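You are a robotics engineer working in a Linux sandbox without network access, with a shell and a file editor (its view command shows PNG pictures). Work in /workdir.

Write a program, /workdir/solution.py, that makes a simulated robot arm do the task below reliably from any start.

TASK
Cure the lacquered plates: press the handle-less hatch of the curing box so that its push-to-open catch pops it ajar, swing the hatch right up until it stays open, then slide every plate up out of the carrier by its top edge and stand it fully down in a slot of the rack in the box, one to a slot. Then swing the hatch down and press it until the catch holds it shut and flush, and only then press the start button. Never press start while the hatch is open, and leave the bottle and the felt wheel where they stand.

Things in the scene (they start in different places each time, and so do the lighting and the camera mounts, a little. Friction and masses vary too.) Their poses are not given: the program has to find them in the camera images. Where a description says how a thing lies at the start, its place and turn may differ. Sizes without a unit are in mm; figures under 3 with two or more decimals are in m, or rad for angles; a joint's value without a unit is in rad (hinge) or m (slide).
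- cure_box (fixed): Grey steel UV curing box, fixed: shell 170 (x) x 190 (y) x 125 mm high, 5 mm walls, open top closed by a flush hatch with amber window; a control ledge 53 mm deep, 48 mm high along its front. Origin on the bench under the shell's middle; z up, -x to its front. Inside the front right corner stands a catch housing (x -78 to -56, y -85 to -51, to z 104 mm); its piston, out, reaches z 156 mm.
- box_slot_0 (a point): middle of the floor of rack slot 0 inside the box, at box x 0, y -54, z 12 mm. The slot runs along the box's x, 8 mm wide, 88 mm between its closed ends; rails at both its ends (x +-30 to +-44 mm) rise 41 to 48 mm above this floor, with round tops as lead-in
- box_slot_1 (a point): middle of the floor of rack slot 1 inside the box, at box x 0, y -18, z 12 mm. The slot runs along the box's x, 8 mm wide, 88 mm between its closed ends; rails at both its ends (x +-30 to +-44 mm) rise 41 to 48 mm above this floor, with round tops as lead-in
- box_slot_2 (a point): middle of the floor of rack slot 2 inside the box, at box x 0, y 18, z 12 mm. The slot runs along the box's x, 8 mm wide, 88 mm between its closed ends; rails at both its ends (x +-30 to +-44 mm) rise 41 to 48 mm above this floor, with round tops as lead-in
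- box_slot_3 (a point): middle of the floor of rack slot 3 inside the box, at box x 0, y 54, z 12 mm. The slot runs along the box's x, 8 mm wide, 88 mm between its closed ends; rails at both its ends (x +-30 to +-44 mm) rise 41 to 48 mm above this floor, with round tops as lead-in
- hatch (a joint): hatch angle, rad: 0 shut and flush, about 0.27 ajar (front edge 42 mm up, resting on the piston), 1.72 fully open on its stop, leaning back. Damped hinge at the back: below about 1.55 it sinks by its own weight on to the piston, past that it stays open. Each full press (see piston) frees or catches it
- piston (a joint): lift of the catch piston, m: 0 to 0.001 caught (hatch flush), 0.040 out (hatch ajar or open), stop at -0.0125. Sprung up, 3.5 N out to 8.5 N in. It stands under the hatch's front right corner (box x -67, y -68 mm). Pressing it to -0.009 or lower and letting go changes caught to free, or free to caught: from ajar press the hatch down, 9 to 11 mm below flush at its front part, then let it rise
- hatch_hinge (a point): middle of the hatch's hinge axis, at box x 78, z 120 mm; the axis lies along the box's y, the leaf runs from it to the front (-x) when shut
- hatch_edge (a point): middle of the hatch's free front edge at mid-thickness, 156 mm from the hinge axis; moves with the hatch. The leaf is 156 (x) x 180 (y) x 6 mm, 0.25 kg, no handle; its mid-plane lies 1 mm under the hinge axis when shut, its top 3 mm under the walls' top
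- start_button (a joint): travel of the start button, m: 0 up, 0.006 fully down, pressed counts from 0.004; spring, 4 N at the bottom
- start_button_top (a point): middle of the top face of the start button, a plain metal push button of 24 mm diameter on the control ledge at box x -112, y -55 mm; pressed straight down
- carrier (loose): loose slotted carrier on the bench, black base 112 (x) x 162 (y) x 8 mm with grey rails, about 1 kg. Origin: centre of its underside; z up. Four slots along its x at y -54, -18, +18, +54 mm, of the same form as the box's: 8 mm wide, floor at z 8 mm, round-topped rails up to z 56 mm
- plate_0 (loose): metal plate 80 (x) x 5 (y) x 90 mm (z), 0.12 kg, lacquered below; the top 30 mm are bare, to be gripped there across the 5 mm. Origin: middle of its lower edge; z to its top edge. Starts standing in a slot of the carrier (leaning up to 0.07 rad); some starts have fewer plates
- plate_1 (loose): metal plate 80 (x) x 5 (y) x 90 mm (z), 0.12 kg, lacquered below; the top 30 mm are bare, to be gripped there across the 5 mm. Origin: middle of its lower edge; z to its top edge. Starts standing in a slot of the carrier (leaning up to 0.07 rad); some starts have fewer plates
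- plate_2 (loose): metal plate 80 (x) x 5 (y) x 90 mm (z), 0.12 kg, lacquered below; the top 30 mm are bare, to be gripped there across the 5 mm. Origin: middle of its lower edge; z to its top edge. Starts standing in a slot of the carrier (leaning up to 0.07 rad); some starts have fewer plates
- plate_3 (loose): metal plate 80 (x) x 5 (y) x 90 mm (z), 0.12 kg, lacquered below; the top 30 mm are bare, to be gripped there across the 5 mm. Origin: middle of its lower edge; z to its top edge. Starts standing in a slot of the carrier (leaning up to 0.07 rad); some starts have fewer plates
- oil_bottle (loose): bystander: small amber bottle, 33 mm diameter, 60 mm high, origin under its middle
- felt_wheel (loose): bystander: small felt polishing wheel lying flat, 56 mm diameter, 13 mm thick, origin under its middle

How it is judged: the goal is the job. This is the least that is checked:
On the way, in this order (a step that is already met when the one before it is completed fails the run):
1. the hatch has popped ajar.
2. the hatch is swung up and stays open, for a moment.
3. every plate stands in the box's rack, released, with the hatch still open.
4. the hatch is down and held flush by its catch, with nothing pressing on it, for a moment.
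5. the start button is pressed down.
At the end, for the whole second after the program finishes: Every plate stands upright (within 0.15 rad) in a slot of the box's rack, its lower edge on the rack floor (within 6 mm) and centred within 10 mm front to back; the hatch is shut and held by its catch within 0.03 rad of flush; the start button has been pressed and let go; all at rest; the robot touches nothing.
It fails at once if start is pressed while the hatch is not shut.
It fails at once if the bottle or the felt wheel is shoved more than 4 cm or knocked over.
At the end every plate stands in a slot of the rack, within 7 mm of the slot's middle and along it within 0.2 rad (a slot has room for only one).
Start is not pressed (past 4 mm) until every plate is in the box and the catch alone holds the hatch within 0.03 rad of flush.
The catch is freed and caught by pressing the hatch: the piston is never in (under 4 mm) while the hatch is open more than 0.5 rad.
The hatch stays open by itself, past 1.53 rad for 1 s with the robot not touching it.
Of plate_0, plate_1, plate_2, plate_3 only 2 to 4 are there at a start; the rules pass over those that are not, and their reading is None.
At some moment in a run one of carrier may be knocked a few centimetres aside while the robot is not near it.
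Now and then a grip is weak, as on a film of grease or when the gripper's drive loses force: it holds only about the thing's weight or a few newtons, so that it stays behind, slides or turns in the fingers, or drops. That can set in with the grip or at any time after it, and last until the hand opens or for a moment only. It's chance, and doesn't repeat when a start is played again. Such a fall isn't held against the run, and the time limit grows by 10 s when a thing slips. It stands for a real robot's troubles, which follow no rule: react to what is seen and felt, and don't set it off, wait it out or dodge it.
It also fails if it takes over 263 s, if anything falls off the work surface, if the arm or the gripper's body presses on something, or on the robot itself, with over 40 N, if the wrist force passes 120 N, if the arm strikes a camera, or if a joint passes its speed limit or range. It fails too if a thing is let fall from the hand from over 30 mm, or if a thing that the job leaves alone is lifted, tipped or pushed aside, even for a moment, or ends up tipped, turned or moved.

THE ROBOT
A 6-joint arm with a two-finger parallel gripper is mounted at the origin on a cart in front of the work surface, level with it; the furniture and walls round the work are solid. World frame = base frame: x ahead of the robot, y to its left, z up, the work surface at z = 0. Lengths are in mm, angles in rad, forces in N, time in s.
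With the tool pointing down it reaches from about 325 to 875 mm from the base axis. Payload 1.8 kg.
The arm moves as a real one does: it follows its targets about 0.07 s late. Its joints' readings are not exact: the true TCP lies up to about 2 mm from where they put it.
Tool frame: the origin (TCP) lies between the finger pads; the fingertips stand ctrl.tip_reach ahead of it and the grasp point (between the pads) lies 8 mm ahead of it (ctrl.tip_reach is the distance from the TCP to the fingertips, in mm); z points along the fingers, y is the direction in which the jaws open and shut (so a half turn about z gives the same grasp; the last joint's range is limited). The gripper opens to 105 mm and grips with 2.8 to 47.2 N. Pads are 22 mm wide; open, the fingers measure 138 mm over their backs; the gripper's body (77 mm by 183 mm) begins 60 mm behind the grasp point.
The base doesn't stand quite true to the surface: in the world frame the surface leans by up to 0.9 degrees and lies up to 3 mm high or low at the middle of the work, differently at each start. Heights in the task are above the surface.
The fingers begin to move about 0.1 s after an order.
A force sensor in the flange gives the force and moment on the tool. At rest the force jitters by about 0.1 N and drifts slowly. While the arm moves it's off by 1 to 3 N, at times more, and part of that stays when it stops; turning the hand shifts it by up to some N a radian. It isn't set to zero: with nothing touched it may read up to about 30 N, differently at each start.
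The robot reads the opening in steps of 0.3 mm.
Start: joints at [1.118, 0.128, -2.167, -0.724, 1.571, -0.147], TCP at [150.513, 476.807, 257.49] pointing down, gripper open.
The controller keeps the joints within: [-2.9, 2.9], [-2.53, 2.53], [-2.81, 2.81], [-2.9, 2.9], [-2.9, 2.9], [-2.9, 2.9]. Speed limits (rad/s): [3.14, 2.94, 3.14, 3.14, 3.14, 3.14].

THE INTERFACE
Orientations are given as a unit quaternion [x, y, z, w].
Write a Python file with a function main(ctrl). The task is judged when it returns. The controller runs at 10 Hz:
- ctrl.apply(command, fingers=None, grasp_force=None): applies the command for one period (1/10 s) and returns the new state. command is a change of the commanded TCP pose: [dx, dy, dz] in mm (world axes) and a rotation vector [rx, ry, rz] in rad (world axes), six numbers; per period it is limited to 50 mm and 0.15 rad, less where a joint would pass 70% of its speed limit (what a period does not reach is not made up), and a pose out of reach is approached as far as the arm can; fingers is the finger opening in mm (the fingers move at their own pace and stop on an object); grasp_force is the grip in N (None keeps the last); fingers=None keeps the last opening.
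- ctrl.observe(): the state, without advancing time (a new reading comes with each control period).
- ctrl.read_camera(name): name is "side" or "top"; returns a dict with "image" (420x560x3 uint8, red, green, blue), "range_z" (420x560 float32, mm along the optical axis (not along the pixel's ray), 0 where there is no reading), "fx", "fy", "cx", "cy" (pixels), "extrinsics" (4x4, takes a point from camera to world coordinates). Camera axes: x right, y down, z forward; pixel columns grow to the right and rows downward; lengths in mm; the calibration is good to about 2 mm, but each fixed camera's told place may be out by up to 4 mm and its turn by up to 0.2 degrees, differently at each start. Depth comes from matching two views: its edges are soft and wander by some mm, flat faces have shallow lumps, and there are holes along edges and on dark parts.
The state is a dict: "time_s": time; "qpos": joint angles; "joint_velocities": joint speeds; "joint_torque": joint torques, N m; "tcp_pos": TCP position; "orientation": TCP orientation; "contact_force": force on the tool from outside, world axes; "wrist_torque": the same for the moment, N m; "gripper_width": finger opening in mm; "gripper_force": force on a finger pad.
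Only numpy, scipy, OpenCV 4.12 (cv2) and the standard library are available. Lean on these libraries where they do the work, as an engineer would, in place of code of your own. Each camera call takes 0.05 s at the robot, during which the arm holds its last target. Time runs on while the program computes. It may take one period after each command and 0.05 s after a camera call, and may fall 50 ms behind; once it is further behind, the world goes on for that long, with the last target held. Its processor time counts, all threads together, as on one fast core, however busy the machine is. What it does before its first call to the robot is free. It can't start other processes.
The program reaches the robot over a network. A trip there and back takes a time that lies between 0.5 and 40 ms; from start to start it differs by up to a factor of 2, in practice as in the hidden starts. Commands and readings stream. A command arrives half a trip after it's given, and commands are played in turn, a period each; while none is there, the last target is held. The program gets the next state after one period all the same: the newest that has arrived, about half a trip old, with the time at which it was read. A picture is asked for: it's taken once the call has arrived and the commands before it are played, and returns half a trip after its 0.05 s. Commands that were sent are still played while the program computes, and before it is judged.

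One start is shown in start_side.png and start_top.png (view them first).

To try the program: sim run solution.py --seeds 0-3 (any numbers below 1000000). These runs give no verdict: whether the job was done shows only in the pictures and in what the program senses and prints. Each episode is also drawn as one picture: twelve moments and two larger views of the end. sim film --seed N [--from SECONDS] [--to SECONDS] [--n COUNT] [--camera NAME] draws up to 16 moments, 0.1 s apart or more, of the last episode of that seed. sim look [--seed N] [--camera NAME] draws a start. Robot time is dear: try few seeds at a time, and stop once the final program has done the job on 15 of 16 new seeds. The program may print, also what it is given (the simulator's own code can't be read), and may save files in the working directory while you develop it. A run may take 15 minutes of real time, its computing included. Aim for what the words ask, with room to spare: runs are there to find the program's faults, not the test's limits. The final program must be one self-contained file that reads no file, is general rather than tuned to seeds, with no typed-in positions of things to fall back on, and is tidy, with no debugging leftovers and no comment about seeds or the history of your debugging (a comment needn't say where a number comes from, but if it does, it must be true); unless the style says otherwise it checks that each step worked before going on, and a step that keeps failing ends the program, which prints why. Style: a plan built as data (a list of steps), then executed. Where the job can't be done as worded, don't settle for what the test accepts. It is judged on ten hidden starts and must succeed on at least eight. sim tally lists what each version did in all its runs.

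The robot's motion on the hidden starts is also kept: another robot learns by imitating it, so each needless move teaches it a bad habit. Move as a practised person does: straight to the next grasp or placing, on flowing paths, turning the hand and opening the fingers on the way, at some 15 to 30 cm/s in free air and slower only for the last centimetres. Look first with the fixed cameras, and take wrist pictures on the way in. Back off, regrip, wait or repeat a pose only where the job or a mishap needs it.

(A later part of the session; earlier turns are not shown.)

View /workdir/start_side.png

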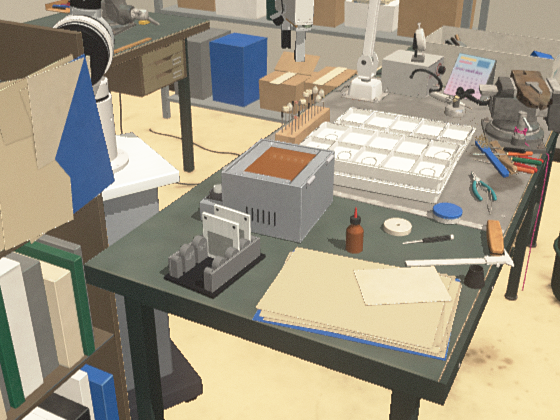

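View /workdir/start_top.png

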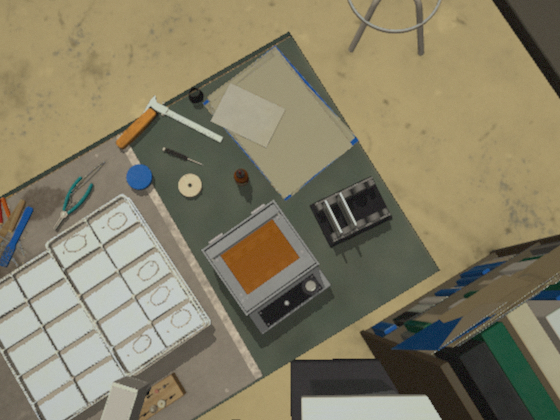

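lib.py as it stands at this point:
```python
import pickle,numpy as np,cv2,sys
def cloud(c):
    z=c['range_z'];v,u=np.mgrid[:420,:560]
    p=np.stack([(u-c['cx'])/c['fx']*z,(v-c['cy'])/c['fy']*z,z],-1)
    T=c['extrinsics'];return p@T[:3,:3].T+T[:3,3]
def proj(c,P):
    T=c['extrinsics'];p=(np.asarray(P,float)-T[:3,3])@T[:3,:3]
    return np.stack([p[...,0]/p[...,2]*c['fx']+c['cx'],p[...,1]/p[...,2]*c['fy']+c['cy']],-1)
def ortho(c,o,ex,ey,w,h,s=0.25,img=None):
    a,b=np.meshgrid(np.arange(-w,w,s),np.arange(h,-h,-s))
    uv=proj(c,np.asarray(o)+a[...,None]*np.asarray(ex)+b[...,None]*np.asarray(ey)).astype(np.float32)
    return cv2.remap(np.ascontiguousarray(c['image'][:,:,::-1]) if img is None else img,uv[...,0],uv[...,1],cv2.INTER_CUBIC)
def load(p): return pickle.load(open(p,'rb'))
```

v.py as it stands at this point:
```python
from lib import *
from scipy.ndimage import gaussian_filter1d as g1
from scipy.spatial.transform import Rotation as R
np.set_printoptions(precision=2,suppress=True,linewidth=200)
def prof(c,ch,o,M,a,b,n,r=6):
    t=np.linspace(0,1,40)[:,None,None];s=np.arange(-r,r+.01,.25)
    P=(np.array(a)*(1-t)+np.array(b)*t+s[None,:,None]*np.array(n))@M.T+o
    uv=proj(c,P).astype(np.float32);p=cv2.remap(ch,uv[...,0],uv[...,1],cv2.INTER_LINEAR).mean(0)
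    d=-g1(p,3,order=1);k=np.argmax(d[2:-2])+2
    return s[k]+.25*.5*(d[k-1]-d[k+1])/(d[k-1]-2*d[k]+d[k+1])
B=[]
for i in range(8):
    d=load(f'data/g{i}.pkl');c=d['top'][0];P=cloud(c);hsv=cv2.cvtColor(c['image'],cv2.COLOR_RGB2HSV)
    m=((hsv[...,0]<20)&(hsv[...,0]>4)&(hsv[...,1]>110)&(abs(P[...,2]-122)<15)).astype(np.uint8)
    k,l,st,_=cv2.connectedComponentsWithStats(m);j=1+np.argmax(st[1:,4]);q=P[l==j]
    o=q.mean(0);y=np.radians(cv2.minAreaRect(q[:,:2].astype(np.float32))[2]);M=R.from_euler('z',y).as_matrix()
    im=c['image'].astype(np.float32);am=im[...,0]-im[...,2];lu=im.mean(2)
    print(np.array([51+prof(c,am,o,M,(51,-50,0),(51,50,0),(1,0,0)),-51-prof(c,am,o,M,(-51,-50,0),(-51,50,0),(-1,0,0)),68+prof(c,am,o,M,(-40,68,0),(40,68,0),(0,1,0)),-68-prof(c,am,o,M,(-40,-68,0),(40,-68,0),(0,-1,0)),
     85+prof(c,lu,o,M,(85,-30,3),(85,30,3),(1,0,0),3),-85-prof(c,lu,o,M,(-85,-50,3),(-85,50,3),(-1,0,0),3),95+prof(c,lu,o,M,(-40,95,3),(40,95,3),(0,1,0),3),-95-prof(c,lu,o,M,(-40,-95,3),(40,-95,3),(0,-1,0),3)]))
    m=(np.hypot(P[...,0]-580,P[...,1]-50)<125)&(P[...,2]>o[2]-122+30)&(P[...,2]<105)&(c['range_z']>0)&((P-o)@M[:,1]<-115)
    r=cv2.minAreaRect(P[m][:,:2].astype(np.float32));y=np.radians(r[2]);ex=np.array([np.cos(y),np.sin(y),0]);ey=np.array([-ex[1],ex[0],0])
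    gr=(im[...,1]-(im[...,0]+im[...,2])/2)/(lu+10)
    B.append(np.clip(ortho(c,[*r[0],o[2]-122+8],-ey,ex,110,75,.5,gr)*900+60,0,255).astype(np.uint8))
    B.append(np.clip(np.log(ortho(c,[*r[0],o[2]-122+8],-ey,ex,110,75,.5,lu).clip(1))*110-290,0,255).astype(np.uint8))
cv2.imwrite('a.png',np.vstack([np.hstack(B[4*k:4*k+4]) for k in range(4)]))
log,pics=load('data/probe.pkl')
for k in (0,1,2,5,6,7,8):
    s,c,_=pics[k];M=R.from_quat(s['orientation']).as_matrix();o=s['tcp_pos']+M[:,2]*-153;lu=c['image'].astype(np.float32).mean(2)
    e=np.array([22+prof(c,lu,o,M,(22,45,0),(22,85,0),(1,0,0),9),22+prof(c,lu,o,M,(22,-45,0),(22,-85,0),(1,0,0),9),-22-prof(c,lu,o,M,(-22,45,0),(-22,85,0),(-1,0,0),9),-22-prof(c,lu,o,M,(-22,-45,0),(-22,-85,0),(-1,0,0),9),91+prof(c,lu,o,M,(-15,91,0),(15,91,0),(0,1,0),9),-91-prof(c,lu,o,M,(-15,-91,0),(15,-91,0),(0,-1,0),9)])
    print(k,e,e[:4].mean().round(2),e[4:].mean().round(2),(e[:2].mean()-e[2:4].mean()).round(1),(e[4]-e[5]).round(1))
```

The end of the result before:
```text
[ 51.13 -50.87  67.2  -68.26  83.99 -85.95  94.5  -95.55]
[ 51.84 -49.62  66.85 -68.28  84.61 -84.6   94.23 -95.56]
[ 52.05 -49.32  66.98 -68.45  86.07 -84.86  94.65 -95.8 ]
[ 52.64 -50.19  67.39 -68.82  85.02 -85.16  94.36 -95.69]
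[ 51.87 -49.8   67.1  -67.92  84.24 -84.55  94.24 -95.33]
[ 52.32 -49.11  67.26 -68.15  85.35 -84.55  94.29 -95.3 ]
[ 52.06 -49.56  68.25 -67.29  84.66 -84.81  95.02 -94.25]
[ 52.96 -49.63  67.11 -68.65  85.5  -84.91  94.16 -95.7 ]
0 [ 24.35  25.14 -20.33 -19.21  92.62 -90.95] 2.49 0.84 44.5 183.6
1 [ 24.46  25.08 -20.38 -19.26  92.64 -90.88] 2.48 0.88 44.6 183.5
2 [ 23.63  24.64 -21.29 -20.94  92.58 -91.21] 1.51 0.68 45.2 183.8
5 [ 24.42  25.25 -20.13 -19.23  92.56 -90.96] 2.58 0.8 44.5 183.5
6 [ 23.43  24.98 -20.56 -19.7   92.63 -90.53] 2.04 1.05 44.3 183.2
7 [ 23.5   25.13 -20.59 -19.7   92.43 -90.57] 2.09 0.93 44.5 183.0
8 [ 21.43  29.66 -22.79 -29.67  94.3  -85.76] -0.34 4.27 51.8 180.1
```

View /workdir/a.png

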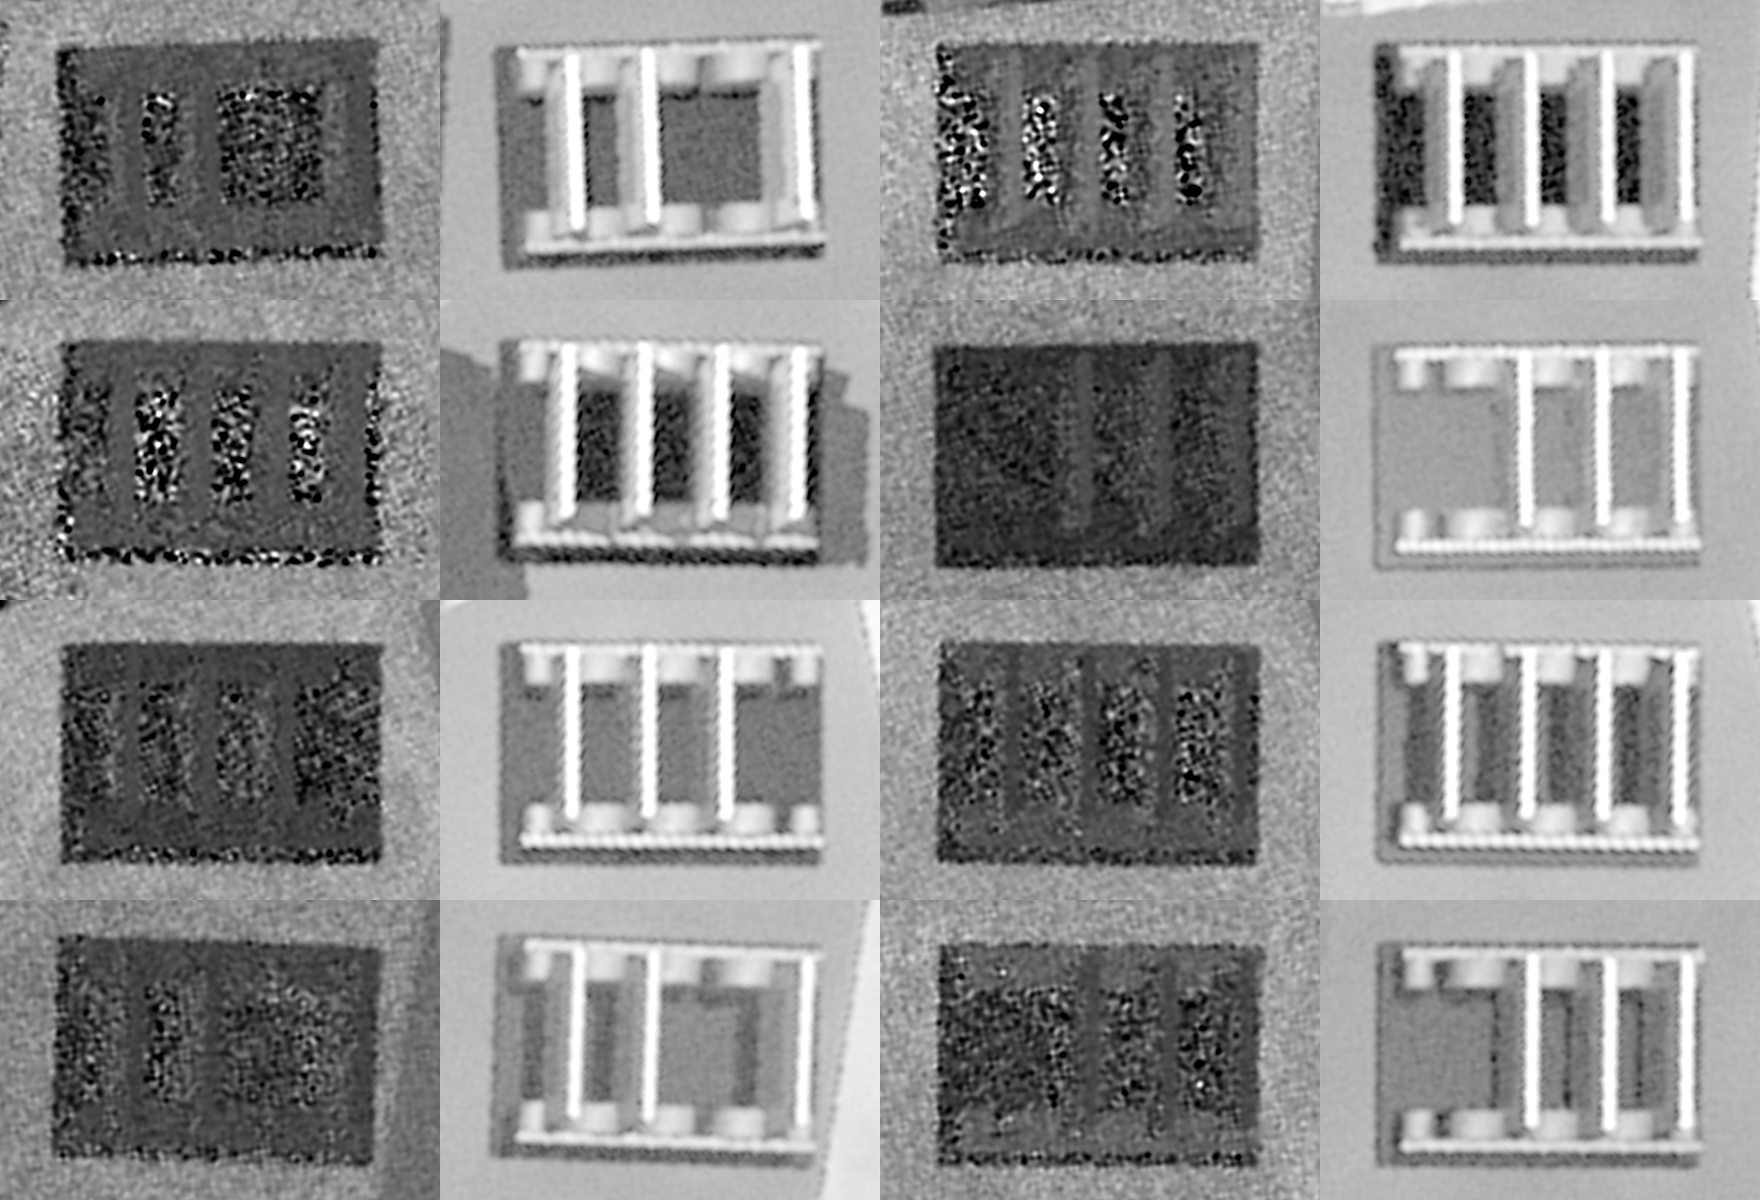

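```bash
cd /workdir; cat > solution.py <<'E'
"""Load lacquered plates into a UV curing box and start it.

Everything is worked out in the box's frame (mm, rad).  A hand pose is
(x, y, z, yaw, tilt, roll) of the point between the fingertips: with all angles
zero the fingers point down and the jaws open along the box's y; a positive tilt
swings the fingertips towards +x.
"""
from collections import namedtuple
from functools import cached_property

import cv2
import numpy as np
from scipy.ndimage import gaussian_filter1d
from scipy.optimize import least_squares
from scipy.spatial import cKDTree
from scipy.spatial.transform import Rotation

cv2.setNumThreads(1)

# Curing box
WALL_TOP = 125.0
HATCH_TOP = 122.0
HINGE = np.array([78.0, 0.0, 120.0])
LEAF_LENGTH, LEAF_OVER, LEAF_UNDER = 156.0, 2.0, -4.0
AJAR, OPEN = 0.27, 1.72
WINDOW = (-49.8, 52.1, 67.7)            # front edge, back edge, half width
BUTTON = (-112.0, -55.0)
RACK_FLOOR, RAIL_TOP = 12.0, 60.0
SLOTS = (-54.0, -18.0, 18.0, 54.0)

# Carrier and plates
CARRIER_HALF = (56.0, 81.0)
CARRIER_FLOOR = 8.0
PLATE_HALF, PLATE_HEIGHT, PLATE_THICK = 40.0, 90.0, 5.0
GRIP_DEPTH = 25.0                       # fingertips below the plate's top edge
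HANG = PLATE_HEIGHT - GRIP_DEPTH        # plate's lower edge below the fingertips

# Hand and arm
FINGER_HALF = 11.0
BODY_HALF = (22.2, 91.6)
BODY_SPAN = (71.0, 174.0)               # the hand's body, measured back from the fingertips
WRIST_BACK, WRIST_LINK, WRIST_SIDE = 216.0, 204.0, 73.0
JAW_GAP, GRIP_FORCE = 19.0, 40.0

# Motion
DT = 0.1
FAST, ACCEL = 280.0, 800.0
METRIC = np.array([1, 1, 1, 200, 400, 250.0])   # mm of path that one unit of each axis counts for
HOOK_TILT, HOOK_DEPTH = 0.48, 17.0
PRESS_X = -56.0


class StepFailed(Exception):
    """A step did not have its effect."""


class Frame:
    """A rigid transform that takes points from its own axes to its parent's."""

    def __init__(self, rot, pos):
        self.rot, self.pos = np.asarray(rot, float), np.asarray(pos, float)

    @classmethod
    def planar(cls, x, y, yaw):
        c, s = np.cos(yaw), np.sin(yaw)
        return cls([[c, -s, 0], [s, c, 0], [0, 0, 1]], [x, y, 0])

    @classmethod
    def of_hand(cls, hand):
        """Axes at the fingertips, with z pointing back up the fingers."""
        return cls(Rotation.from_euler("ZYX", [hand[3], -hand[4], hand[5]]).as_matrix(), hand[:3])

    @property
    def yaw(self):
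        return np.arctan2(self.rot[1, 0], self.rot[0, 0])

    def __call__(self, points):
        return np.asarray(points, float) @ self.rot.T + self.pos

    def __matmul__(self, other):
        return Frame(self.rot @ other.rot, self(other.pos))

    def inv(self):
        return Frame(self.rot.T, -self.pos @ self.rot)


def pose(point, yaw=0.0, tilt=0.0, roll=0.0):
    return np.array([*point, yaw, tilt, roll], float)


def raised(hand, dz):
    return hand + [0, 0, dz, 0, 0, 0]


def leaf_point(angle, radius, offset, y=0.0):
    """A point of the hatch: `radius` out from the hinge, `offset` towards its outer face."""
    c, s = np.cos(angle), np.sin(angle)
    return HINGE + np.stack(np.broadcast_arrays(offset * s - radius * c, y, offset * c + radius * s), -1)


# --------------------------------------------------------------------------- seeing

class Shot:
    """One picture with depth; `eye` is the camera's pose in the frame worked in."""

    def __init__(self, reading, frame=None):
        self.image, self.depth = reading["image"], reading["range_z"]
        self.focal = np.array([reading["fx"], reading["fy"]])
        self.centre = np.array([reading["cx"], reading["cy"]])
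        told = np.asarray(reading["extrinsics"])
        self.eye = Frame(told[:3, :3], told[:3, 3])
        if frame is not None:
            self.eye = frame.inv() @ self.eye

    @cached_property
    def grey(self):
        return cv2.transform(self.image.astype(np.float32), np.float32([[1, 1, 1]]) / 3)

    @cached_property
    def amber(self):
        return cv2.transform(self.image.astype(np.float32), np.float32([[1, 0, -1]]))

    @cached_property
    def green(self):
        """Share of green in the colour, which shadows hardly change."""
        return cv2.transform(self.image.astype(np.float32), np.float32([[-0.5, 1, -0.5]])) / (self.grey + 20)

    def cloud(self):
        """The point seen by each pixel; NaN where there is no reading."""
        rows, cols = np.indices(self.depth.shape)
        z = np.where(self.depth > 0, self.depth, np.nan)
        rays = (np.dstack([cols, rows]) - self.centre) / self.focal
        return self.eye(np.dstack([rays * z[..., None], z]))

    def project(self, points):
        local = self.eye.inv()(points)
        return local[..., :2] / local[..., 2:] * self.focal + self.centre

    def sample(self, channel, points, how=cv2.INTER_LINEAR):
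        """A channel's values where the points appear in the picture."""
        pixels = self.project(points).astype(np.float32)
        flat = pixels.reshape(-1, pixels.shape[-2], 2)
        return cv2.remap(channel, flat, None, how).reshape(pixels.shape[:-1])

    def beyond(self, points):
        """How far behind each point the seen surface lies; NaN where there is no reading."""
        seen = self.sample(self.depth, points, cv2.INTER_NEAREST)
        return np.where(seen > 0, seen, np.nan) - self.eye.inv()(points)[..., 2]


def peak(values, positions):
    """Position of the largest value, between samples."""
    k = int(np.argmax(values[1:-1])) + 1
    a, b, c = values[k - 1:k + 2]
    part = np.clip(0.5 * (a - c) / min(a - 2 * b + c, -1e-9), -1, 1)
    return positions[k] + part * (positions[1] - positions[0])


def edge(start, end, outward, pieces):
    """A straight model edge, cut into pieces that are each looked for on their own."""
    cuts = np.linspace(start, end, pieces + 1)
    return [(a, b, np.array(outward, float)) for a, b in zip(cuts, cuts[1:])]


def fit_outline(shot, channel, frame, edges, reaches):
    """Slide and turn `frame` in its own plane until its edges lie where `channel` falls off.

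    Returns the frame and the median distance left between model and picture.
    """
    starts, ends, normals = (np.array(part) for part in zip(*edges))
    along = np.linspace(starts, ends, 12, axis=1)
    middles = along.mean(1)
    effect = np.c_[normals[:, :2], middles[:, 0] * normals[:, 1] - middles[:, 1] * normals[:, 0]]
    for reach in reaches:
        across = np.arange(-reach, reach + 0.1, 0.5)
        points = along[:, :, None] + across[:, None] * normals[:, None, None]
        falls = -gaussian_filter1d(shot.sample(channel, frame(points)).mean(1), 2, order=1, mode="nearest")
        offsets = np.array([peak(fall, across) for fall in falls])
        fit = least_squares(lambda x: effect @ x - offsets, np.zeros(3), lambda x: effect.copy(),
                            loss="soft_l1", f_scale=0.5, x_scale=[1, 1, 0.02], ftol=1e-3)
        frame = frame @ Frame.planar(*fit.x)
    return frame, np.median(np.abs(fit.fun))


def blobs(mask, least):
    """Masks of the connected regions with at least `least` pixels, largest first."""
    _, labels, stats, _ = cv2.connectedComponentsWithStats(mask.astype(np.uint8))
    sizes = stats[1:, cv2.CC_STAT_AREA]
    return [labels == k + 1 for k in np.argsort(-sizes) if sizes[k] >= least]


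def rectangle(points):
    """Frame of the points' bounding rectangle, x along its short side, and its (short, long) size."""
    centre, size, degrees = cv2.minAreaRect(points[:, :2].astype(np.float32))
    yaw = np.radians(degrees) + (np.pi / 2 if size[0] > size[1] else 0)
    return Frame.planar(*centre, (yaw + np.pi / 2) % np.pi - np.pi / 2), np.sort(size)


def window_edges():
    front, back, half = WINDOW
    z = HATCH_TOP
    return (edge((front, -60, z), (front, 60, z), (-1, 0, 0), 4) + edge((back, -60, z), (back, 60, z), (1, 0, 0), 4)
            + edge((-42, half, z), (44, half, z), (0, 1, 0), 3) + edge((-42, -half, z), (44, -half, z), (0, -1, 0), 3))


def find_box(shot):
    """The shut box's frame in the world, from its amber window and the plane of the bench mat."""
    cloud = shot.cloud()
    hue, saturation, _ = cv2.split(cv2.cvtColor(shot.image, cv2.COLOR_RGB2HSV))
    amber = (hue > 3) & (hue < 23) & (saturation > 90) & (np.abs(cloud[..., 2] - HATCH_TOP) < 20)
    for blob in blobs(amber, 1000):
        window, size = rectangle(cloud[blob])
        if np.abs(size - [WINDOW[1] - WINDOW[0], 2 * WINDOW[2]]).max() < 15:
            break
    else:
        raise StepFailed("the box's window is not to be seen")

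    around = cloud - window.pos
    bench = (np.abs(cloud[..., 2]) < 16) & (np.hypot(around[..., 0], around[..., 1]) < 450)
    mat = cv2.erode((bench & (cv2.blur(shot.green, (5, 5)) > 0.05) & (hue > 30)).astype(np.uint8), np.ones((5, 5))) > 0
    points = around[mat][::3]
    terms = np.c_[points[:, :2], np.ones(len(points))]
    slope = least_squares(lambda c: terms @ c - points[:, 2], np.zeros(3), lambda c: terms.copy(),
                          loss="soft_l1", f_scale=2.0, x_scale=[0.01, 0.01, 1], ftol=1e-4).x
    lean = Rotation.from_rotvec([slope[1], -slope[0], 0]).as_matrix()
    box = Frame(lean @ window.rot, cloud[blob].mean(0) - lean[:, 2] * HATCH_TOP)

    ledge = np.array([[(-112, y, 48) for y in range(-40, 70, 5)]], float)
    misses = [np.nanmedian(np.abs(shot.beyond(box(ledge * [side, side, 1])))) for side in (1, -1)]
    if misses[1] < misses[0]:
        box = box @ Frame.planar(0, 0, np.pi)
    box, miss = fit_outline(shot, shot.amber, box, window_edges(), (8, 4))
    if miss > 1.0:
        raise StepFailed("the box's window does not fit its outline")
    return box


def find_carrier(shot):
    """The carrier's frame, or None if it is not in plain view."""
    cloud = shot.cloud()
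    x, y, z = np.moveaxis(cloud, -1, 0)
    on_box = (np.abs(x + 25) < 125) & (np.abs(y) < 105)
    standing = (z > 28) & (z < 110) & (np.hypot(x, y) < 450) & ~on_box
    joined = cv2.morphologyEx(standing.astype(np.uint8), cv2.MORPH_CLOSE, np.ones((45, 45)))
    hx, hy = CARRIER_HALF
    outline = (edge((hx, -70, CARRIER_FLOOR), (hx, 70, CARRIER_FLOOR), (1, 0, 0), 4)
               + edge((-hx, -70, 0), (-hx, 70, 0), (-1, 0, 0), 4)
               + edge((-48, hy, 0), (48, hy, 0), (0, 1, 0), 3)
               + edge((-48, -hy, CARRIER_FLOOR), (48, -hy, CARRIER_FLOOR), (0, -1, 0), 3))
    joined = cv2.morphologyEx(standing.astype(np.uint8), cv2.MORPH_CLOSE, np.ones((7, 7)))
    for blob in blobs(joined, 400):
        carrier, size = rectangle(cloud[blob & standing])
        if np.abs(size - [104, 148]).max() < 18:
            carrier, miss = fit_outline(shot, -shot.green, carrier, outline, (10, 5))
            if miss < 1.2:
                return carrier
    return None


def find_plates(shot, holder, floor):
    """{slot: (x, y) of the middle of its plate's top edge} for a carrier or rack seen from above."""
    top = floor + PLATE_HEIGHT
    xs, ys = np.arange(-52, 52.1, 0.5), np.arange(-10, 10.1, 0.5)
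    plates = {}
    for slot, slot_y in enumerate(SLOTS):
        grid = np.stack(np.broadcast_arrays(xs[:, None], ys + slot_y, top), -1)
        grey = shot.sample(shot.grey, holder(grid))
        middle = np.abs(xs) < 26
        y = peak(gaussian_filter1d(grey[middle].mean(0), 3, mode="nearest"), ys)
        line = np.abs(ys - y) < 1.6
        gap = shot.beyond(holder(grid[middle][:, line]))
        if np.mean(np.abs(gap) < 28) < 0.4:
            continue
        rise = gaussian_filter1d(grey[:, line].mean(1), 2, order=1, mode="nearest")
        shift = int(4 * PLATE_HALF)
        plates[slot] = (peak(rise[:-shift] - rise[shift:], xs[:-shift] + PLATE_HALF), slot_y + y)
    return plates


def hatch_angle(shot):
    """The hatch angle that best explains the side camera's depth."""
    angles = np.arange(0, OPEN + 0.01, 0.02)
    radius, y = (part.ravel() for part in np.meshgrid(np.linspace(70, 145, 8), np.linspace(-75, 75, 12)))
    gaps = np.abs(shot.beyond(leaf_point(angles[:, None], radius, LEAF_OVER, y)))
    return angles[np.argmin(np.fmin(gaps, 20).mean(1))]


def hand_offset(shot, hand):
    """How far the top camera sees the hand from where the joints put it, or None."""
    hx, hy = BODY_HALF
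    z = BODY_SPAN[1]
    outline = []
    for side in (1, -1):
        outline += edge((-16, side * hy, z), (16, side * hy, z), (0, side, 0), 2)
        for face in (1, -1):
            outline += edge((face * hx, side * 50, z), (face * hx, side * 85, z), (face, 0, 0), 2)
    told = Frame.of_hand(hand)
    seen, miss = fit_outline(shot, shot.grey, told, outline, (12, 4))
    print("hand", (seen.pos - told.pos).round(2), round(seen.yaw - told.yaw, 4), round(miss, 2))
    return seen.pos - told.pos if miss < 1.0 else None


# --------------------------------------------------------------------------- moving

Via = namedtuple("Via", "pose speed blend", defaults=(FAST, 0.0))


def timed_path(start, vias, start_speed, end_speed):
    """Poses, one a period, along the vias with rounded corners and bounded acceleration."""
    corners = [start * METRIC] + [via.pose * METRIC for via in vias]
    points, limits = [corners[0]], [vias[0].speed]
    for k, via in enumerate(vias, 1):
        here = corners[k]
        curve = [here]
        if k < len(vias) and via.blend:
            back, ahead = points[-1] - here, corners[k + 1] - here
            share = 1.0 if k + 1 == len(vias) else 0.5
            cut = min(via.blend, np.linalg.norm(back), share * np.linalg.norm(ahead))
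            u = np.linspace(0, 1, max(int(cut), 3))[:, None]
            curve = here + cut * ((1 - u) ** 2 * back / (np.linalg.norm(back) + 1e-9)
                                  + u ** 2 * ahead / (np.linalg.norm(ahead) + 1e-9))
        count = max(int(np.linalg.norm(curve[0] - points[-1]) / 2), 2)
        for point in [*np.linspace(points[-1], curve[0], count + 1)[1:], *curve[1:]]:
            if np.linalg.norm(point - points[-1]) > 1e-3:
                points.append(point)
                limits.append(via.speed)
    points, speed = np.array(points), np.array(limits, float)
    if len(points) < 3:
        return [vias[-1].pose]
    steps = np.diff(points, axis=0)
    lengths = np.linalg.norm(steps, axis=1)
    bends = np.linalg.norm(np.diff(steps / lengths[:, None], axis=0), axis=1) * 2 / (lengths[1:] + lengths[:-1])
    speed[1:-1] = np.minimum(speed[1:-1], np.sqrt(1.5 * ACCEL / (bends + 1e-9)))
    speed[0], speed[-1] = start_speed, end_speed
    gain = 2 * ACCEL * np.r_[0, np.cumsum(lengths)]
    speed = np.sqrt(np.minimum(np.minimum.accumulate(speed ** 2 - gain) + gain,
                               np.minimum.accumulate((speed ** 2 + gain)[::-1])[::-1] - gain).clip(0))
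    times = np.r_[0, np.cumsum(2 * lengths / (speed[1:] + speed[:-1]))]
    ticks = np.linspace(0, times[-1], max(int(times[-1] / DT + 0.7), 1) + 1)[1:]
    return np.stack([np.interp(ticks, times, axis) for axis in points.T], -1) / METRIC


class Arm:
    """Commands and readings of the robot, in the box's frame."""

    FLIP = np.diag([1.0, -1.0, -1.0])

    def __init__(self, ctrl, box):
        self.ctrl, self.box = ctrl, box
        self.state = ctrl.observe()
        self.target = self.pose
        self.speed = 0.0
        self.opening = None
        self.tare()

    @property
    def pose(self):
        rot = Rotation.from_quat(self.state["orientation"]).as_matrix()
        hand = self.box.inv() @ Frame(rot @ self.FLIP, self.state["tcp_pos"] + rot[:, 2] * self.ctrl.tip_reach)
        yaw, pitch, roll = Rotation.from_matrix(hand.rot).as_euler("ZYX")
        return pose(hand.pos, yaw, -pitch, roll)

    @property
    def force(self):
        return (self.state["contact_force"] - self.zero) @ self.box.rot

    @property
    def width(self):
        return self.state["gripper_width"]

    def tare(self):
        self.zero = np.array(self.state["contact_force"])

    def correct(self, offset):
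        """Take note that the hand really is `offset` from where it was thought to be."""
        self.box = Frame(self.box.rot, self.box(-offset))
        self.target = self.target + np.r_[offset, 0, 0, 0]

    def step(self, target):
        old, new = (self.box @ Frame.of_hand(hand) for hand in (self.target, target))
        tcp = (0, 0, self.ctrl.tip_reach)
        command = np.r_[new(tcp) - old(tcp), Rotation.from_matrix(new.rot @ old.rot.T).as_rotvec()]
        self.state = self.ctrl.apply(command, fingers=self.opening, grasp_force=GRIP_FORCE)
        self.speed = np.linalg.norm((target - self.target) * METRIC) / DT
        self.target = np.array(target)

    def hold(self, periods):
        for _ in range(periods):
            self.step(self.target)

    def move(self, vias, end_speed=0.0, stop=None):
        """Follow the vias; returns False if `stop()` cut the move short."""
        for target in timed_path(self.target, vias, self.speed, end_speed):
            self.step(target)
            if stop and stop():
                self.speed = 0.0
                return False
        self.speed = end_speed
        return True

    def feel_down(self, lowest, speed, force):
        """Creep down until something pushes back with `force`; False if nothing does."""
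        while self.force[2] < force:
            if self.target[2] <= lowest:
                return False
            self.step(raised(self.target, -speed * DT))
        self.speed = 0.0
        return True


# --------------------------------------------------------------------------- the job

def hook_pose(angle, tilt, depth):
    """The hand with the front of its fingers against the hatch's lower edge, `depth` past it."""
    along, front = np.array([np.sin(tilt), 0, -np.cos(tilt)]), np.array([np.cos(tilt), 0, np.sin(tilt)])
    return pose(leaf_point(angle, LEAF_LENGTH, LEAF_UNDER) + depth * along - FINGER_HALF * front, tilt=tilt)


class Job:
    def __init__(self, ctrl):
        self.ctrl = ctrl

    def look(self, name):
        return Shot(self.ctrl.read_camera(name), self.told[name])

    def survey(self):
        top = self.ctrl.read_camera("top")
        box = find_box(Shot(top))
        side = Shot(self.ctrl.read_camera("side"))
        side_box, _ = fit_outline(side, side.amber, box, window_edges(), (22, 8, 4))
        self.told = {"top": box, "side": side_box}
        shot = Shot(top, box)
        self.carrier = find_carrier(shot)
        if self.carrier is None:
            raise StepFailed("the carrier is not to be seen")
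        self.waiting = find_plates(shot, self.carrier, CARRIER_FLOOR)
        if not self.waiting:
            raise StepFailed("there are no plates in the carrier")
        cloud = shot.cloud()[::2, ::2]
        self.furniture = cKDTree(cloud[cloud[..., 2] > 200])
        self.arm = Arm(self.ctrl, box)
        print("box", box.pos.round(1), round(box.yaw, 3), "side", (side_box.pos - box.pos).round(1))

    def see_carrier(self):
        shot = self.look("top")
        carrier = find_carrier(shot)
        if carrier is None:
            raise StepFailed("the carrier is not to be seen")
        self.carrier, self.waiting = carrier, find_plates(shot, carrier, CARRIER_FLOOR)
        print("carrier", carrier.pos.round(1), round(carrier.yaw, 3), {k: np.round(v, 1).tolist() for k, v in self.waiting.items()})

    def press_hatch(self):
        arm = self.arm
        if not arm.feel_down(HATCH_TOP - 24, 15, 16):
            raise StepFailed("the hatch does not bottom")
        arm.hold(2)
        print("bottom", arm.pose.round(2), arm.target.round(2), arm.force.round(1))

    def pop_hatch(self):
        arm = self.arm
        arm.opening = 0.0
        press = pose((PRESS_X, 0, HATCH_TOP))
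        arm.move([Via(raised(press, 70), FAST, 60), Via(raised(press, 12))], end_speed=20)
        arm.tare()
        self.press_hatch()
        arm.correct(np.array([0, 0, HATCH_TOP - 10.6 - arm.pose[2]]))
        offset = hand_offset(self.look("top"), arm.pose)
        if offset is None:
            raise StepFailed("the hand is not to be seen")
        arm.correct(offset)
        ready = hook_pose(AJAR, HOOK_TILT, -10) + [-3, 0, 0, 0, 0, 0]
        arm.move([Via(raised(arm.target, 14), 60), Via(pose((PRESS_X - 4, 0, 182), tilt=0.15), FAST, 20),
                  Via(ready + [0, 0, 12, 0, 0, 0], FAST, 12), Via(ready)])
        angle = hatch_angle(self.look("side"))
        print("hatch", angle)
        if angle < 0.15:
            raise StepFailed("the hatch did not pop")

    def raise_hatch(self):
        arm = self.arm
        vias = [Via(hook_pose(AJAR, HOOK_TILT, HOOK_DEPTH + 2) + [-3, 0, 0, 0, 0, 0], 100, 5)]
        for angle in np.linspace(AJAR + 0.1, 1.66, 14):
            tilt = np.interp(angle, [0.5, 1.5], [HOOK_TILT, 0])
            vias.append(Via(hook_pose(angle, tilt, HOOK_DEPTH), np.interp(angle, [0.4, 0.8], [100, 220]), 15))
        arm.move(vias)
        print("hatch", hatch_angle(self.look("side")))
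        self.see_carrier()

    def grip_tilt(self, point, yaw):
        """The tilt, in the plate's plane, that keeps the wrist off the furniture and the hand off the hatch."""
        to_world = self.arm.box
        corners = [(BODY_HALF[0], y, z) for y in np.linspace(-BODY_HALF[1], BODY_HALF[1], 9) for z in BODY_SPAN]

        def room(tilt):
            hand = Frame.of_hand(pose(point, yaw, tilt))
            wrist = to_world(hand((0, 0, WRIST_BACK)))
            swing = np.arctan2(wrist[1], wrist[0]) - np.arcsin(WRIST_SIDE / np.hypot(*wrist[:2]))
            housing = Frame.planar(0, 0, swing)((-WRIST_LINK * np.cos(tilt), -110, WRIST_LINK * np.sin(-tilt))) + wrist
            wrist_room = self.furniture.query(to_world.inv()(housing))[0] - 45
            body = hand(corners)
            before_leaf = HINGE[0] + LEAF_UNDER + (body[:, 2] - HINGE[2]) * np.tan(OPEN - np.pi / 2) - body[:, 0]
            hatch_room = np.maximum(before_leaf, np.abs(body[:, 1]) - 90).min()
            return min(wrist_room / 30, hatch_room / 15, 1.0)

        return max((-0.1, -0.15, -0.05, -0.2, 0.0, -0.25, 0.1, -0.3, 0.2), key=room)

    def load_plate(self, slot):
        arm = self.arm
        source = max(self.waiting)
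        x, y = self.waiting[source]
        point = self.carrier((x, SLOTS[source], CARRIER_FLOOR + HANG))
        tilt = self.grip_tilt(point, self.carrier.yaw)
        print("tilt", tilt)
        grip = pose(point, self.carrier.yaw, tilt)
        arm.opening = JAW_GAP
        here = arm.target
        if here[2] < WALL_TOP:
            out = [Via(raised(here, GRIP_DEPTH + 5), 150), Via(np.r_[here[:2], 165, here[3:]], FAST, 30)]
        else:
            out = [Via(here + [-45, -25, -5, 0, 0, 0], FAST, 40)]
        arm.move(out + [Via(raised(grip, 90), FAST, 45), Via(raised(grip, GRIP_DEPTH + 8))], end_speed=70)
        arm.tare()
        if not arm.move([Via(grip, 70)], stop=lambda: arm.force[2] > 6):
            raise StepFailed("the fingers met something")
        arm.hold(1)
        arm.tare()
        arm.opening = 0.0
        arm.hold(4)
        print("grip", arm.width, arm.force.round(1), (arm.pose - grip).round(2))
        shot = self.look("top")
        hand_offset(shot, arm.pose)
        self.look("side")
        seat = pose((0, SLOTS[slot], RACK_FLOOR + HANG), 0, tilt)
        carry = WALL_TOP + HANG + 22
        arm.move([Via(raised(grip, 50), 140), Via(np.r_[grip[:2], carry, grip[3:]], FAST, 40),
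                  Via(np.r_[seat[:2], carry, seat[3:]], FAST, 30), Via(raised(seat, WALL_TOP - RACK_FLOOR - 10))])
        self.look("side")
        if arm.width < 3:
            raise StepFailed("the plate is lost")
        arm.move([Via(raised(seat, RAIL_TOP - RACK_FLOOR + 8))], end_speed=60)
        arm.tare()
        if not arm.move([Via(raised(seat, 4), 70)], end_speed=20, stop=lambda: arm.force[2] > 10):
            raise StepFailed("the plate met something")
        arm.feel_down(seat[2] - 4, 15, 4)
        print("seat", arm.width, arm.force.round(1), (arm.pose - seat).round(2))
        arm.opening = JAW_GAP
        arm.hold(2)
        hand_offset(self.look("top"), arm.pose)
        self.see_carrier()

    def lower_hatch(self):
        arm = self.arm
        here = arm.target
        top = leaf_point(OPEN, LEAF_LENGTH, LEAF_OVER)
        arm.move([Via(np.r_[here[:2], 150, here[3:]], 200, 20), Via(pose((35, 0, top[2] + 24)), FAST, 40)], end_speed=200)
        arm.opening = 0.0
        vias = [Via(pose(top + [FINGER_HALF + 12, 0, 24]), FAST, 18), Via(pose(top + [FINGER_HALF + 10, 0, -20]), FAST, 12)]
        for angle in np.linspace(1.55, AJAR + 0.1, 10):
            vias.append(Via(pose(leaf_point(angle, 140, LEAF_OVER) + [FINGER_HALF, 0, 0]), 200, 15))
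        press = pose((PRESS_X, 0, HATCH_TOP))
        arm.move(vias + [Via(raised(press, 40), 150, 10), Via(press, 80)], end_speed=20)

    def latch_hatch(self):
        arm = self.arm
        self.press_hatch()
        arm.move([Via(raised(arm.target, 14), 60), Via(pose((PRESS_X, 0, 150)), FAST, 15),
                  Via(pose((BUTTON[0] - 4, BUTTON[1], 150)), FAST, 25), Via(pose((BUTTON[0] - 2, BUTTON[1], 80)))])
        angle = hatch_angle(self.look("side"))
        print("hatch", angle)
        if angle > 0.1:
            raise StepFailed("the catch does not hold")

    def press_start(self):
        arm = self.arm
        arm.tare()
        if not arm.feel_down(45, 15, 8):
            raise StepFailed("the button was not met")
        print("button", arm.pose.round(1), arm.force.round(1))
        arm.move([Via(raised(arm.target, 90))])
        arm.hold(2)


def main(ctrl):
    job = Job(ctrl)
    job.survey()
    job.pop_hatch()
    job.raise_hatch()
    for slot in (3, 2, 1, 0)[:len(job.waiting)]:
        job.load_plate(slot)
    job.lower_hatch()
    arm = job.arm
    job.latch_hatch()
    job.press_start()
E
sed -i 's/        press = pose((PRESS_X, 0, HATCH_TOP))\n        arm.move(vias/XX/' solution.py
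python3 - <<'E'
s=open('/workdir/solution.py').read()
s=s.replace('''        arm.move(vias + [Via(raised(press, 40), 150, 10), Via(press, 80)], end_speed=20)''','''        arm.move(vias, end_speed=150)
        arm.tare()
        arm.move([Via(raised(press, 40), 150, 10), Via(press, 80)], end_speed=20)''')
s=s.replace('''    joined = cv2.morphologyEx(standing.astype(np.uint8), cv2.MORPH_CLOSE, np.ones((45, 45)))\n''','')
open('/workdir/solution.py','w').write(s)
E
cat > wrap.txt <<'E'


# ---- development logging
import pickle as _pk, os as _os, sys as _sys, traceback as _tb
_main = main
class _Log:
    def __init__(s, c):
        s.c, s.tip_reach = c, c.tip_reach
        s.f = None
    def _w(s, x):
        _pk.dump(x, s.f); s.f.flush()
    def _who(s):
        f=_sys._getframe(2);n=[];arm=None
        while f:
            n.append(f.f_code.co_name);o=f.f_locals.get('self')
            if type(o).__name__=='Job' and getattr(o,'arm',None) is not None: arm=o.arm
            f=f.f_back
        return n[:n.index('main')],arm
    def observe(s): return s.c.observe()
    def apply(s, cmd, fingers=None, grasp_force=None):
        st = s.c.apply(cmd, fingers=fingers, grasp_force=grasp_force)
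        n,a=s._who();s._w(('s', n, st, np.array(cmd), fingers, a.box.rot, a.box.pos, a.target, a.zero))
        return st
    def read_camera(s, name):
        r = s.c.read_camera(name);st=s.c.observe()
        if s.f is None:
            tag='%d'%(abs(r['extrinsics'][0,3])*1000)
            s.f=open(f'data/run_{tag}.pkl','wb');print('LOG',tag)
        n,a=s._who();s._w(('c', n, st, name, r, a and (a.box.rot,a.box.pos,a.pose)))
        return r
def main(ctrl):
    try: _main(_Log(ctrl))
    except Exception: print(_tb.format_exc()[-700:])
E
cat > go.sh <<'E'
cat solution.py wrap.txt > dev.py; sim run dev.py --seeds $1
E
cat > t.py <<'E'
from lib import *
import solution as S,time
class C:
    tip_reach=19
    def __init__(s,d): s.d=d
    def observe(s): return s.d['s']
    def read_camera(s,n): return s.d[n][0]
for i in range(8):
    j=S.Job(C(load(f'data/g{i}.pkl')));t=time.process_time();j.survey();t1=time.process_time();j.see_carrier();t2=time.process_time()
    print('  ',round(t1-t,3),round(t2-t1,3),S.hatch_angle(j.look('side')),np.degrees(j.told['top'].rot[2,:2]).round(2),[j.grip_tilt(j.carrier((0,y,73)),j.carrier.yaw) for y in S.SLOTS])
E
OMP_NUM_THREADS=1 python3 t.py
```

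```text
box [471.7 270.4   4.1] 0.422 side [-2.2  2.   0. ]
carrier [  13.6 -226.7    0. ] 0.09 {0: [-0.6, -52.7], 2: [0.5, 18.9], 3: [-1.6, 54.5]}
   0.095 0.02 0.0 [-0.05  0.47] [-0.1, -0.1, -0.1, -0.1]
box [486.8 273.1  -0.7] 0.628 side [ 5.5 -3.8 -0.1]
carrier [ -31.8 -233.7    0. ] -0.038 {0: [1.1, -54.0], 1: [1.0, -17.2], 2: [-0.8, 18.3]}
   0.071 0.021 0.0 [-0.56  0.47] [-0.1, -0.1, -0.1, -0.1]
box [468.8 272.3  -1.7] 0.441 side [ 2.5 -2.8 -0. ]
carrier [  -5.3 -229.4    0. ] -0.182 {0: [-0.7, -53.9], 2: [0.3, 18.3]}
   0.059 0.019 0.0 [0.34 0.69] [-0.1, -0.1, -0.1, -0.1]
Traceback (most recent call last):
  File "/workdir/t.py", line 9, in <module>
    j=S.Job(C(load(f'data/g{i}.pkl')));t=time.process_time();j.survey();t1=time.process_time();j.see_carrier();t2=time.process_time()
                                                             ~~~~~~~~^^
  File "/workdir/solution.py", line 437, in survey
    raise StepFailed("there are no plates in the carrier")
solution.StepFailed: there are no plates in the carrier
```

```bash
cd /workdir; python3 - <<'E'
s=open('solution.py').read()
old=s[s.index("        y = peak(gaussian_filter1d(grey[middle]"):s.index("        rise = gaussian")]
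s=s.replace(old,'''        profile = gaussian_filter1d(np.median(grey[middle], axis=0), 3, mode="nearest")
        y = peak(profile, ys)
        line = np.abs(ys - y) < 1.6
        print("   ridge", slot, round(profile.max()), round(profile.min()), round(lit))
        if profile.max() < 0.75 * lit or profile.max() < 1.5 * profile.min():
            continue
''')
s=s.replace('''    plates = {}
''','''    rails = np.array([[(x, y, floor + 48) for y in (-36, 0, 36)] for x in (-37, 37)], float)
    lit = shot.sample(shot.grey, holder(rails)).max()
    plates = {}
''')
open('solution.py','w').write(s)
E
OMP_NUM_THREADS=1 python3 t.py | awk '/ridge/{printf "%s/%s/%s  ",$3,$4,$5;next}1'
```

```text
162/50/103  37/36/103  163/38/103  166/35/103  box [471.7 270.4   4.1] 0.422 side [-2.2  2.   0. ]
162/50/103  37/36/103  163/38/103  166/35/103  carrier [  13.6 -226.7    0. ] 0.09 {0: [-0.6, -52.7], 2: [0.5, 18.9], 3: [-1.6, 54.5]}
   0.066 0.02 0.0 [-0.05  0.47] [-0.1, -0.1, -0.1, -0.1]
138/57/104  137/22/104  137/22/104  138/22/104  box [486.8 273.1  -0.7] 0.628 side [ 5.5 -3.8 -0.1]
138/57/104  137/22/104  137/22/104  138/22/104  carrier [ -31.8 -233.7    0. ] -0.038 {0: [1.1, -54.0], 1: [1.0, -17.2], 2: [-0.8, 18.3], 3: [0.3, 54.2]}
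   0.054 0.02 0.0 [-0.56  0.47] [-0.1, -0.1, -0.1, -0.1]
152/26/121  153/22/121  154/24/121  154/24/121  box [468.8 272.3  -1.7] 0.441 side [ 2.5 -2.8 -0. ]
152/26/121  153/22/121  154/24/121  154/24/121  carrier [  -5.3 -229.4    0. ] -0.182 {0: [-0.7, -53.9], 1: [-0.9, -17.8], 2: [0.3, 18.3], 3: [-1.2, 54.3]}
   0.05 0.017 0.0 [0.34 0.69] [-0.1, -0.1, -0.1, -0.1]
149/58/118  151/56/118  151/56/118  61/59/118  box [489.5 271.7  -6.8] 0.549 side [2.  5.5 0. ]
149/58/118  151/56/118  151/56/118  61/59/118  carrier [ -51.7 -234.4    0. ] -0.132 {0: [1.2, -54.2], 1: [0.0, -17.7], 2: [0.3, 18.5]}
   0.051 0.018 0.0 [ 0.71 -0.34] [-0.1, -0.1, -0.1, -0.1]
70/42/116  154/43/116  154/43/116  154/44/116  box [475.5 263.    2.3] 0.434 side [ 1.9 -3.6 -0. ]
70/42/116  154/43/116  154/43/116  154/44/116  carrier [  -5.1 -233.7    0. ] -0.129 {1: [-0.2, -17.5], 2: [0.8, 18.5], 3: [0.6, 54.4]}
   0.064 0.018 0.0 [-0.55  0.09] [-0.1, -0.1, -0.1, -0.1]
147/47/118  148/31/118  147/38/118  149/38/118  box [491.  275.   -4.4] 0.48 side [-10.7   4.6   0.1]
147/47/118  148/31/118  147/38/118  149/38/118  carrier [ -54.9 -234.7    0. ] -0.179 {0: [-0.8, -53.3], 1: [0.2, -17.3], 2: [0.5, 18.3], 3: [0.5, 54.1]}
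   0.053 0.018 0.04 [0.31 0.77] [-0.15, -0.1, -0.1, -0.1]
132/61/110  51/37/110  131/51/110  131/41/110  box [514.2 247.8   4.7] 0.501 side [11.5  0.8 -0.1]
132/61/110  51/37/110  131/51/110  131/41/110  carrier [ -31.9 -226.4    0. ] 0.149 {0: [1.5, -53.6], 2: [1.9, 18.4], 3: [1.6, 53.4]}
   0.053 0.018 0.0 [-0.48  0.14] [-0.1, -0.1, -0.1, -0.1]
140/48/99  141/43/99  141/45/99  48/47/99  box [5.114e+02 2.806e+02 1.000e-01] 0.47 side [-4.8  1.  -0. ]
140/48/99  141/43/99  141/45/99  48/47/99  carrier [ -32.5 -227.8    0. ] 0.128 {0: [1.2, -53.6], 1: [-0.5, -17.6], 2: [1.1, 18.8]}
   0.059 0.018 0.0 [0.82 0.46] [-0.1, -0.1, -0.1, -0.1]
```

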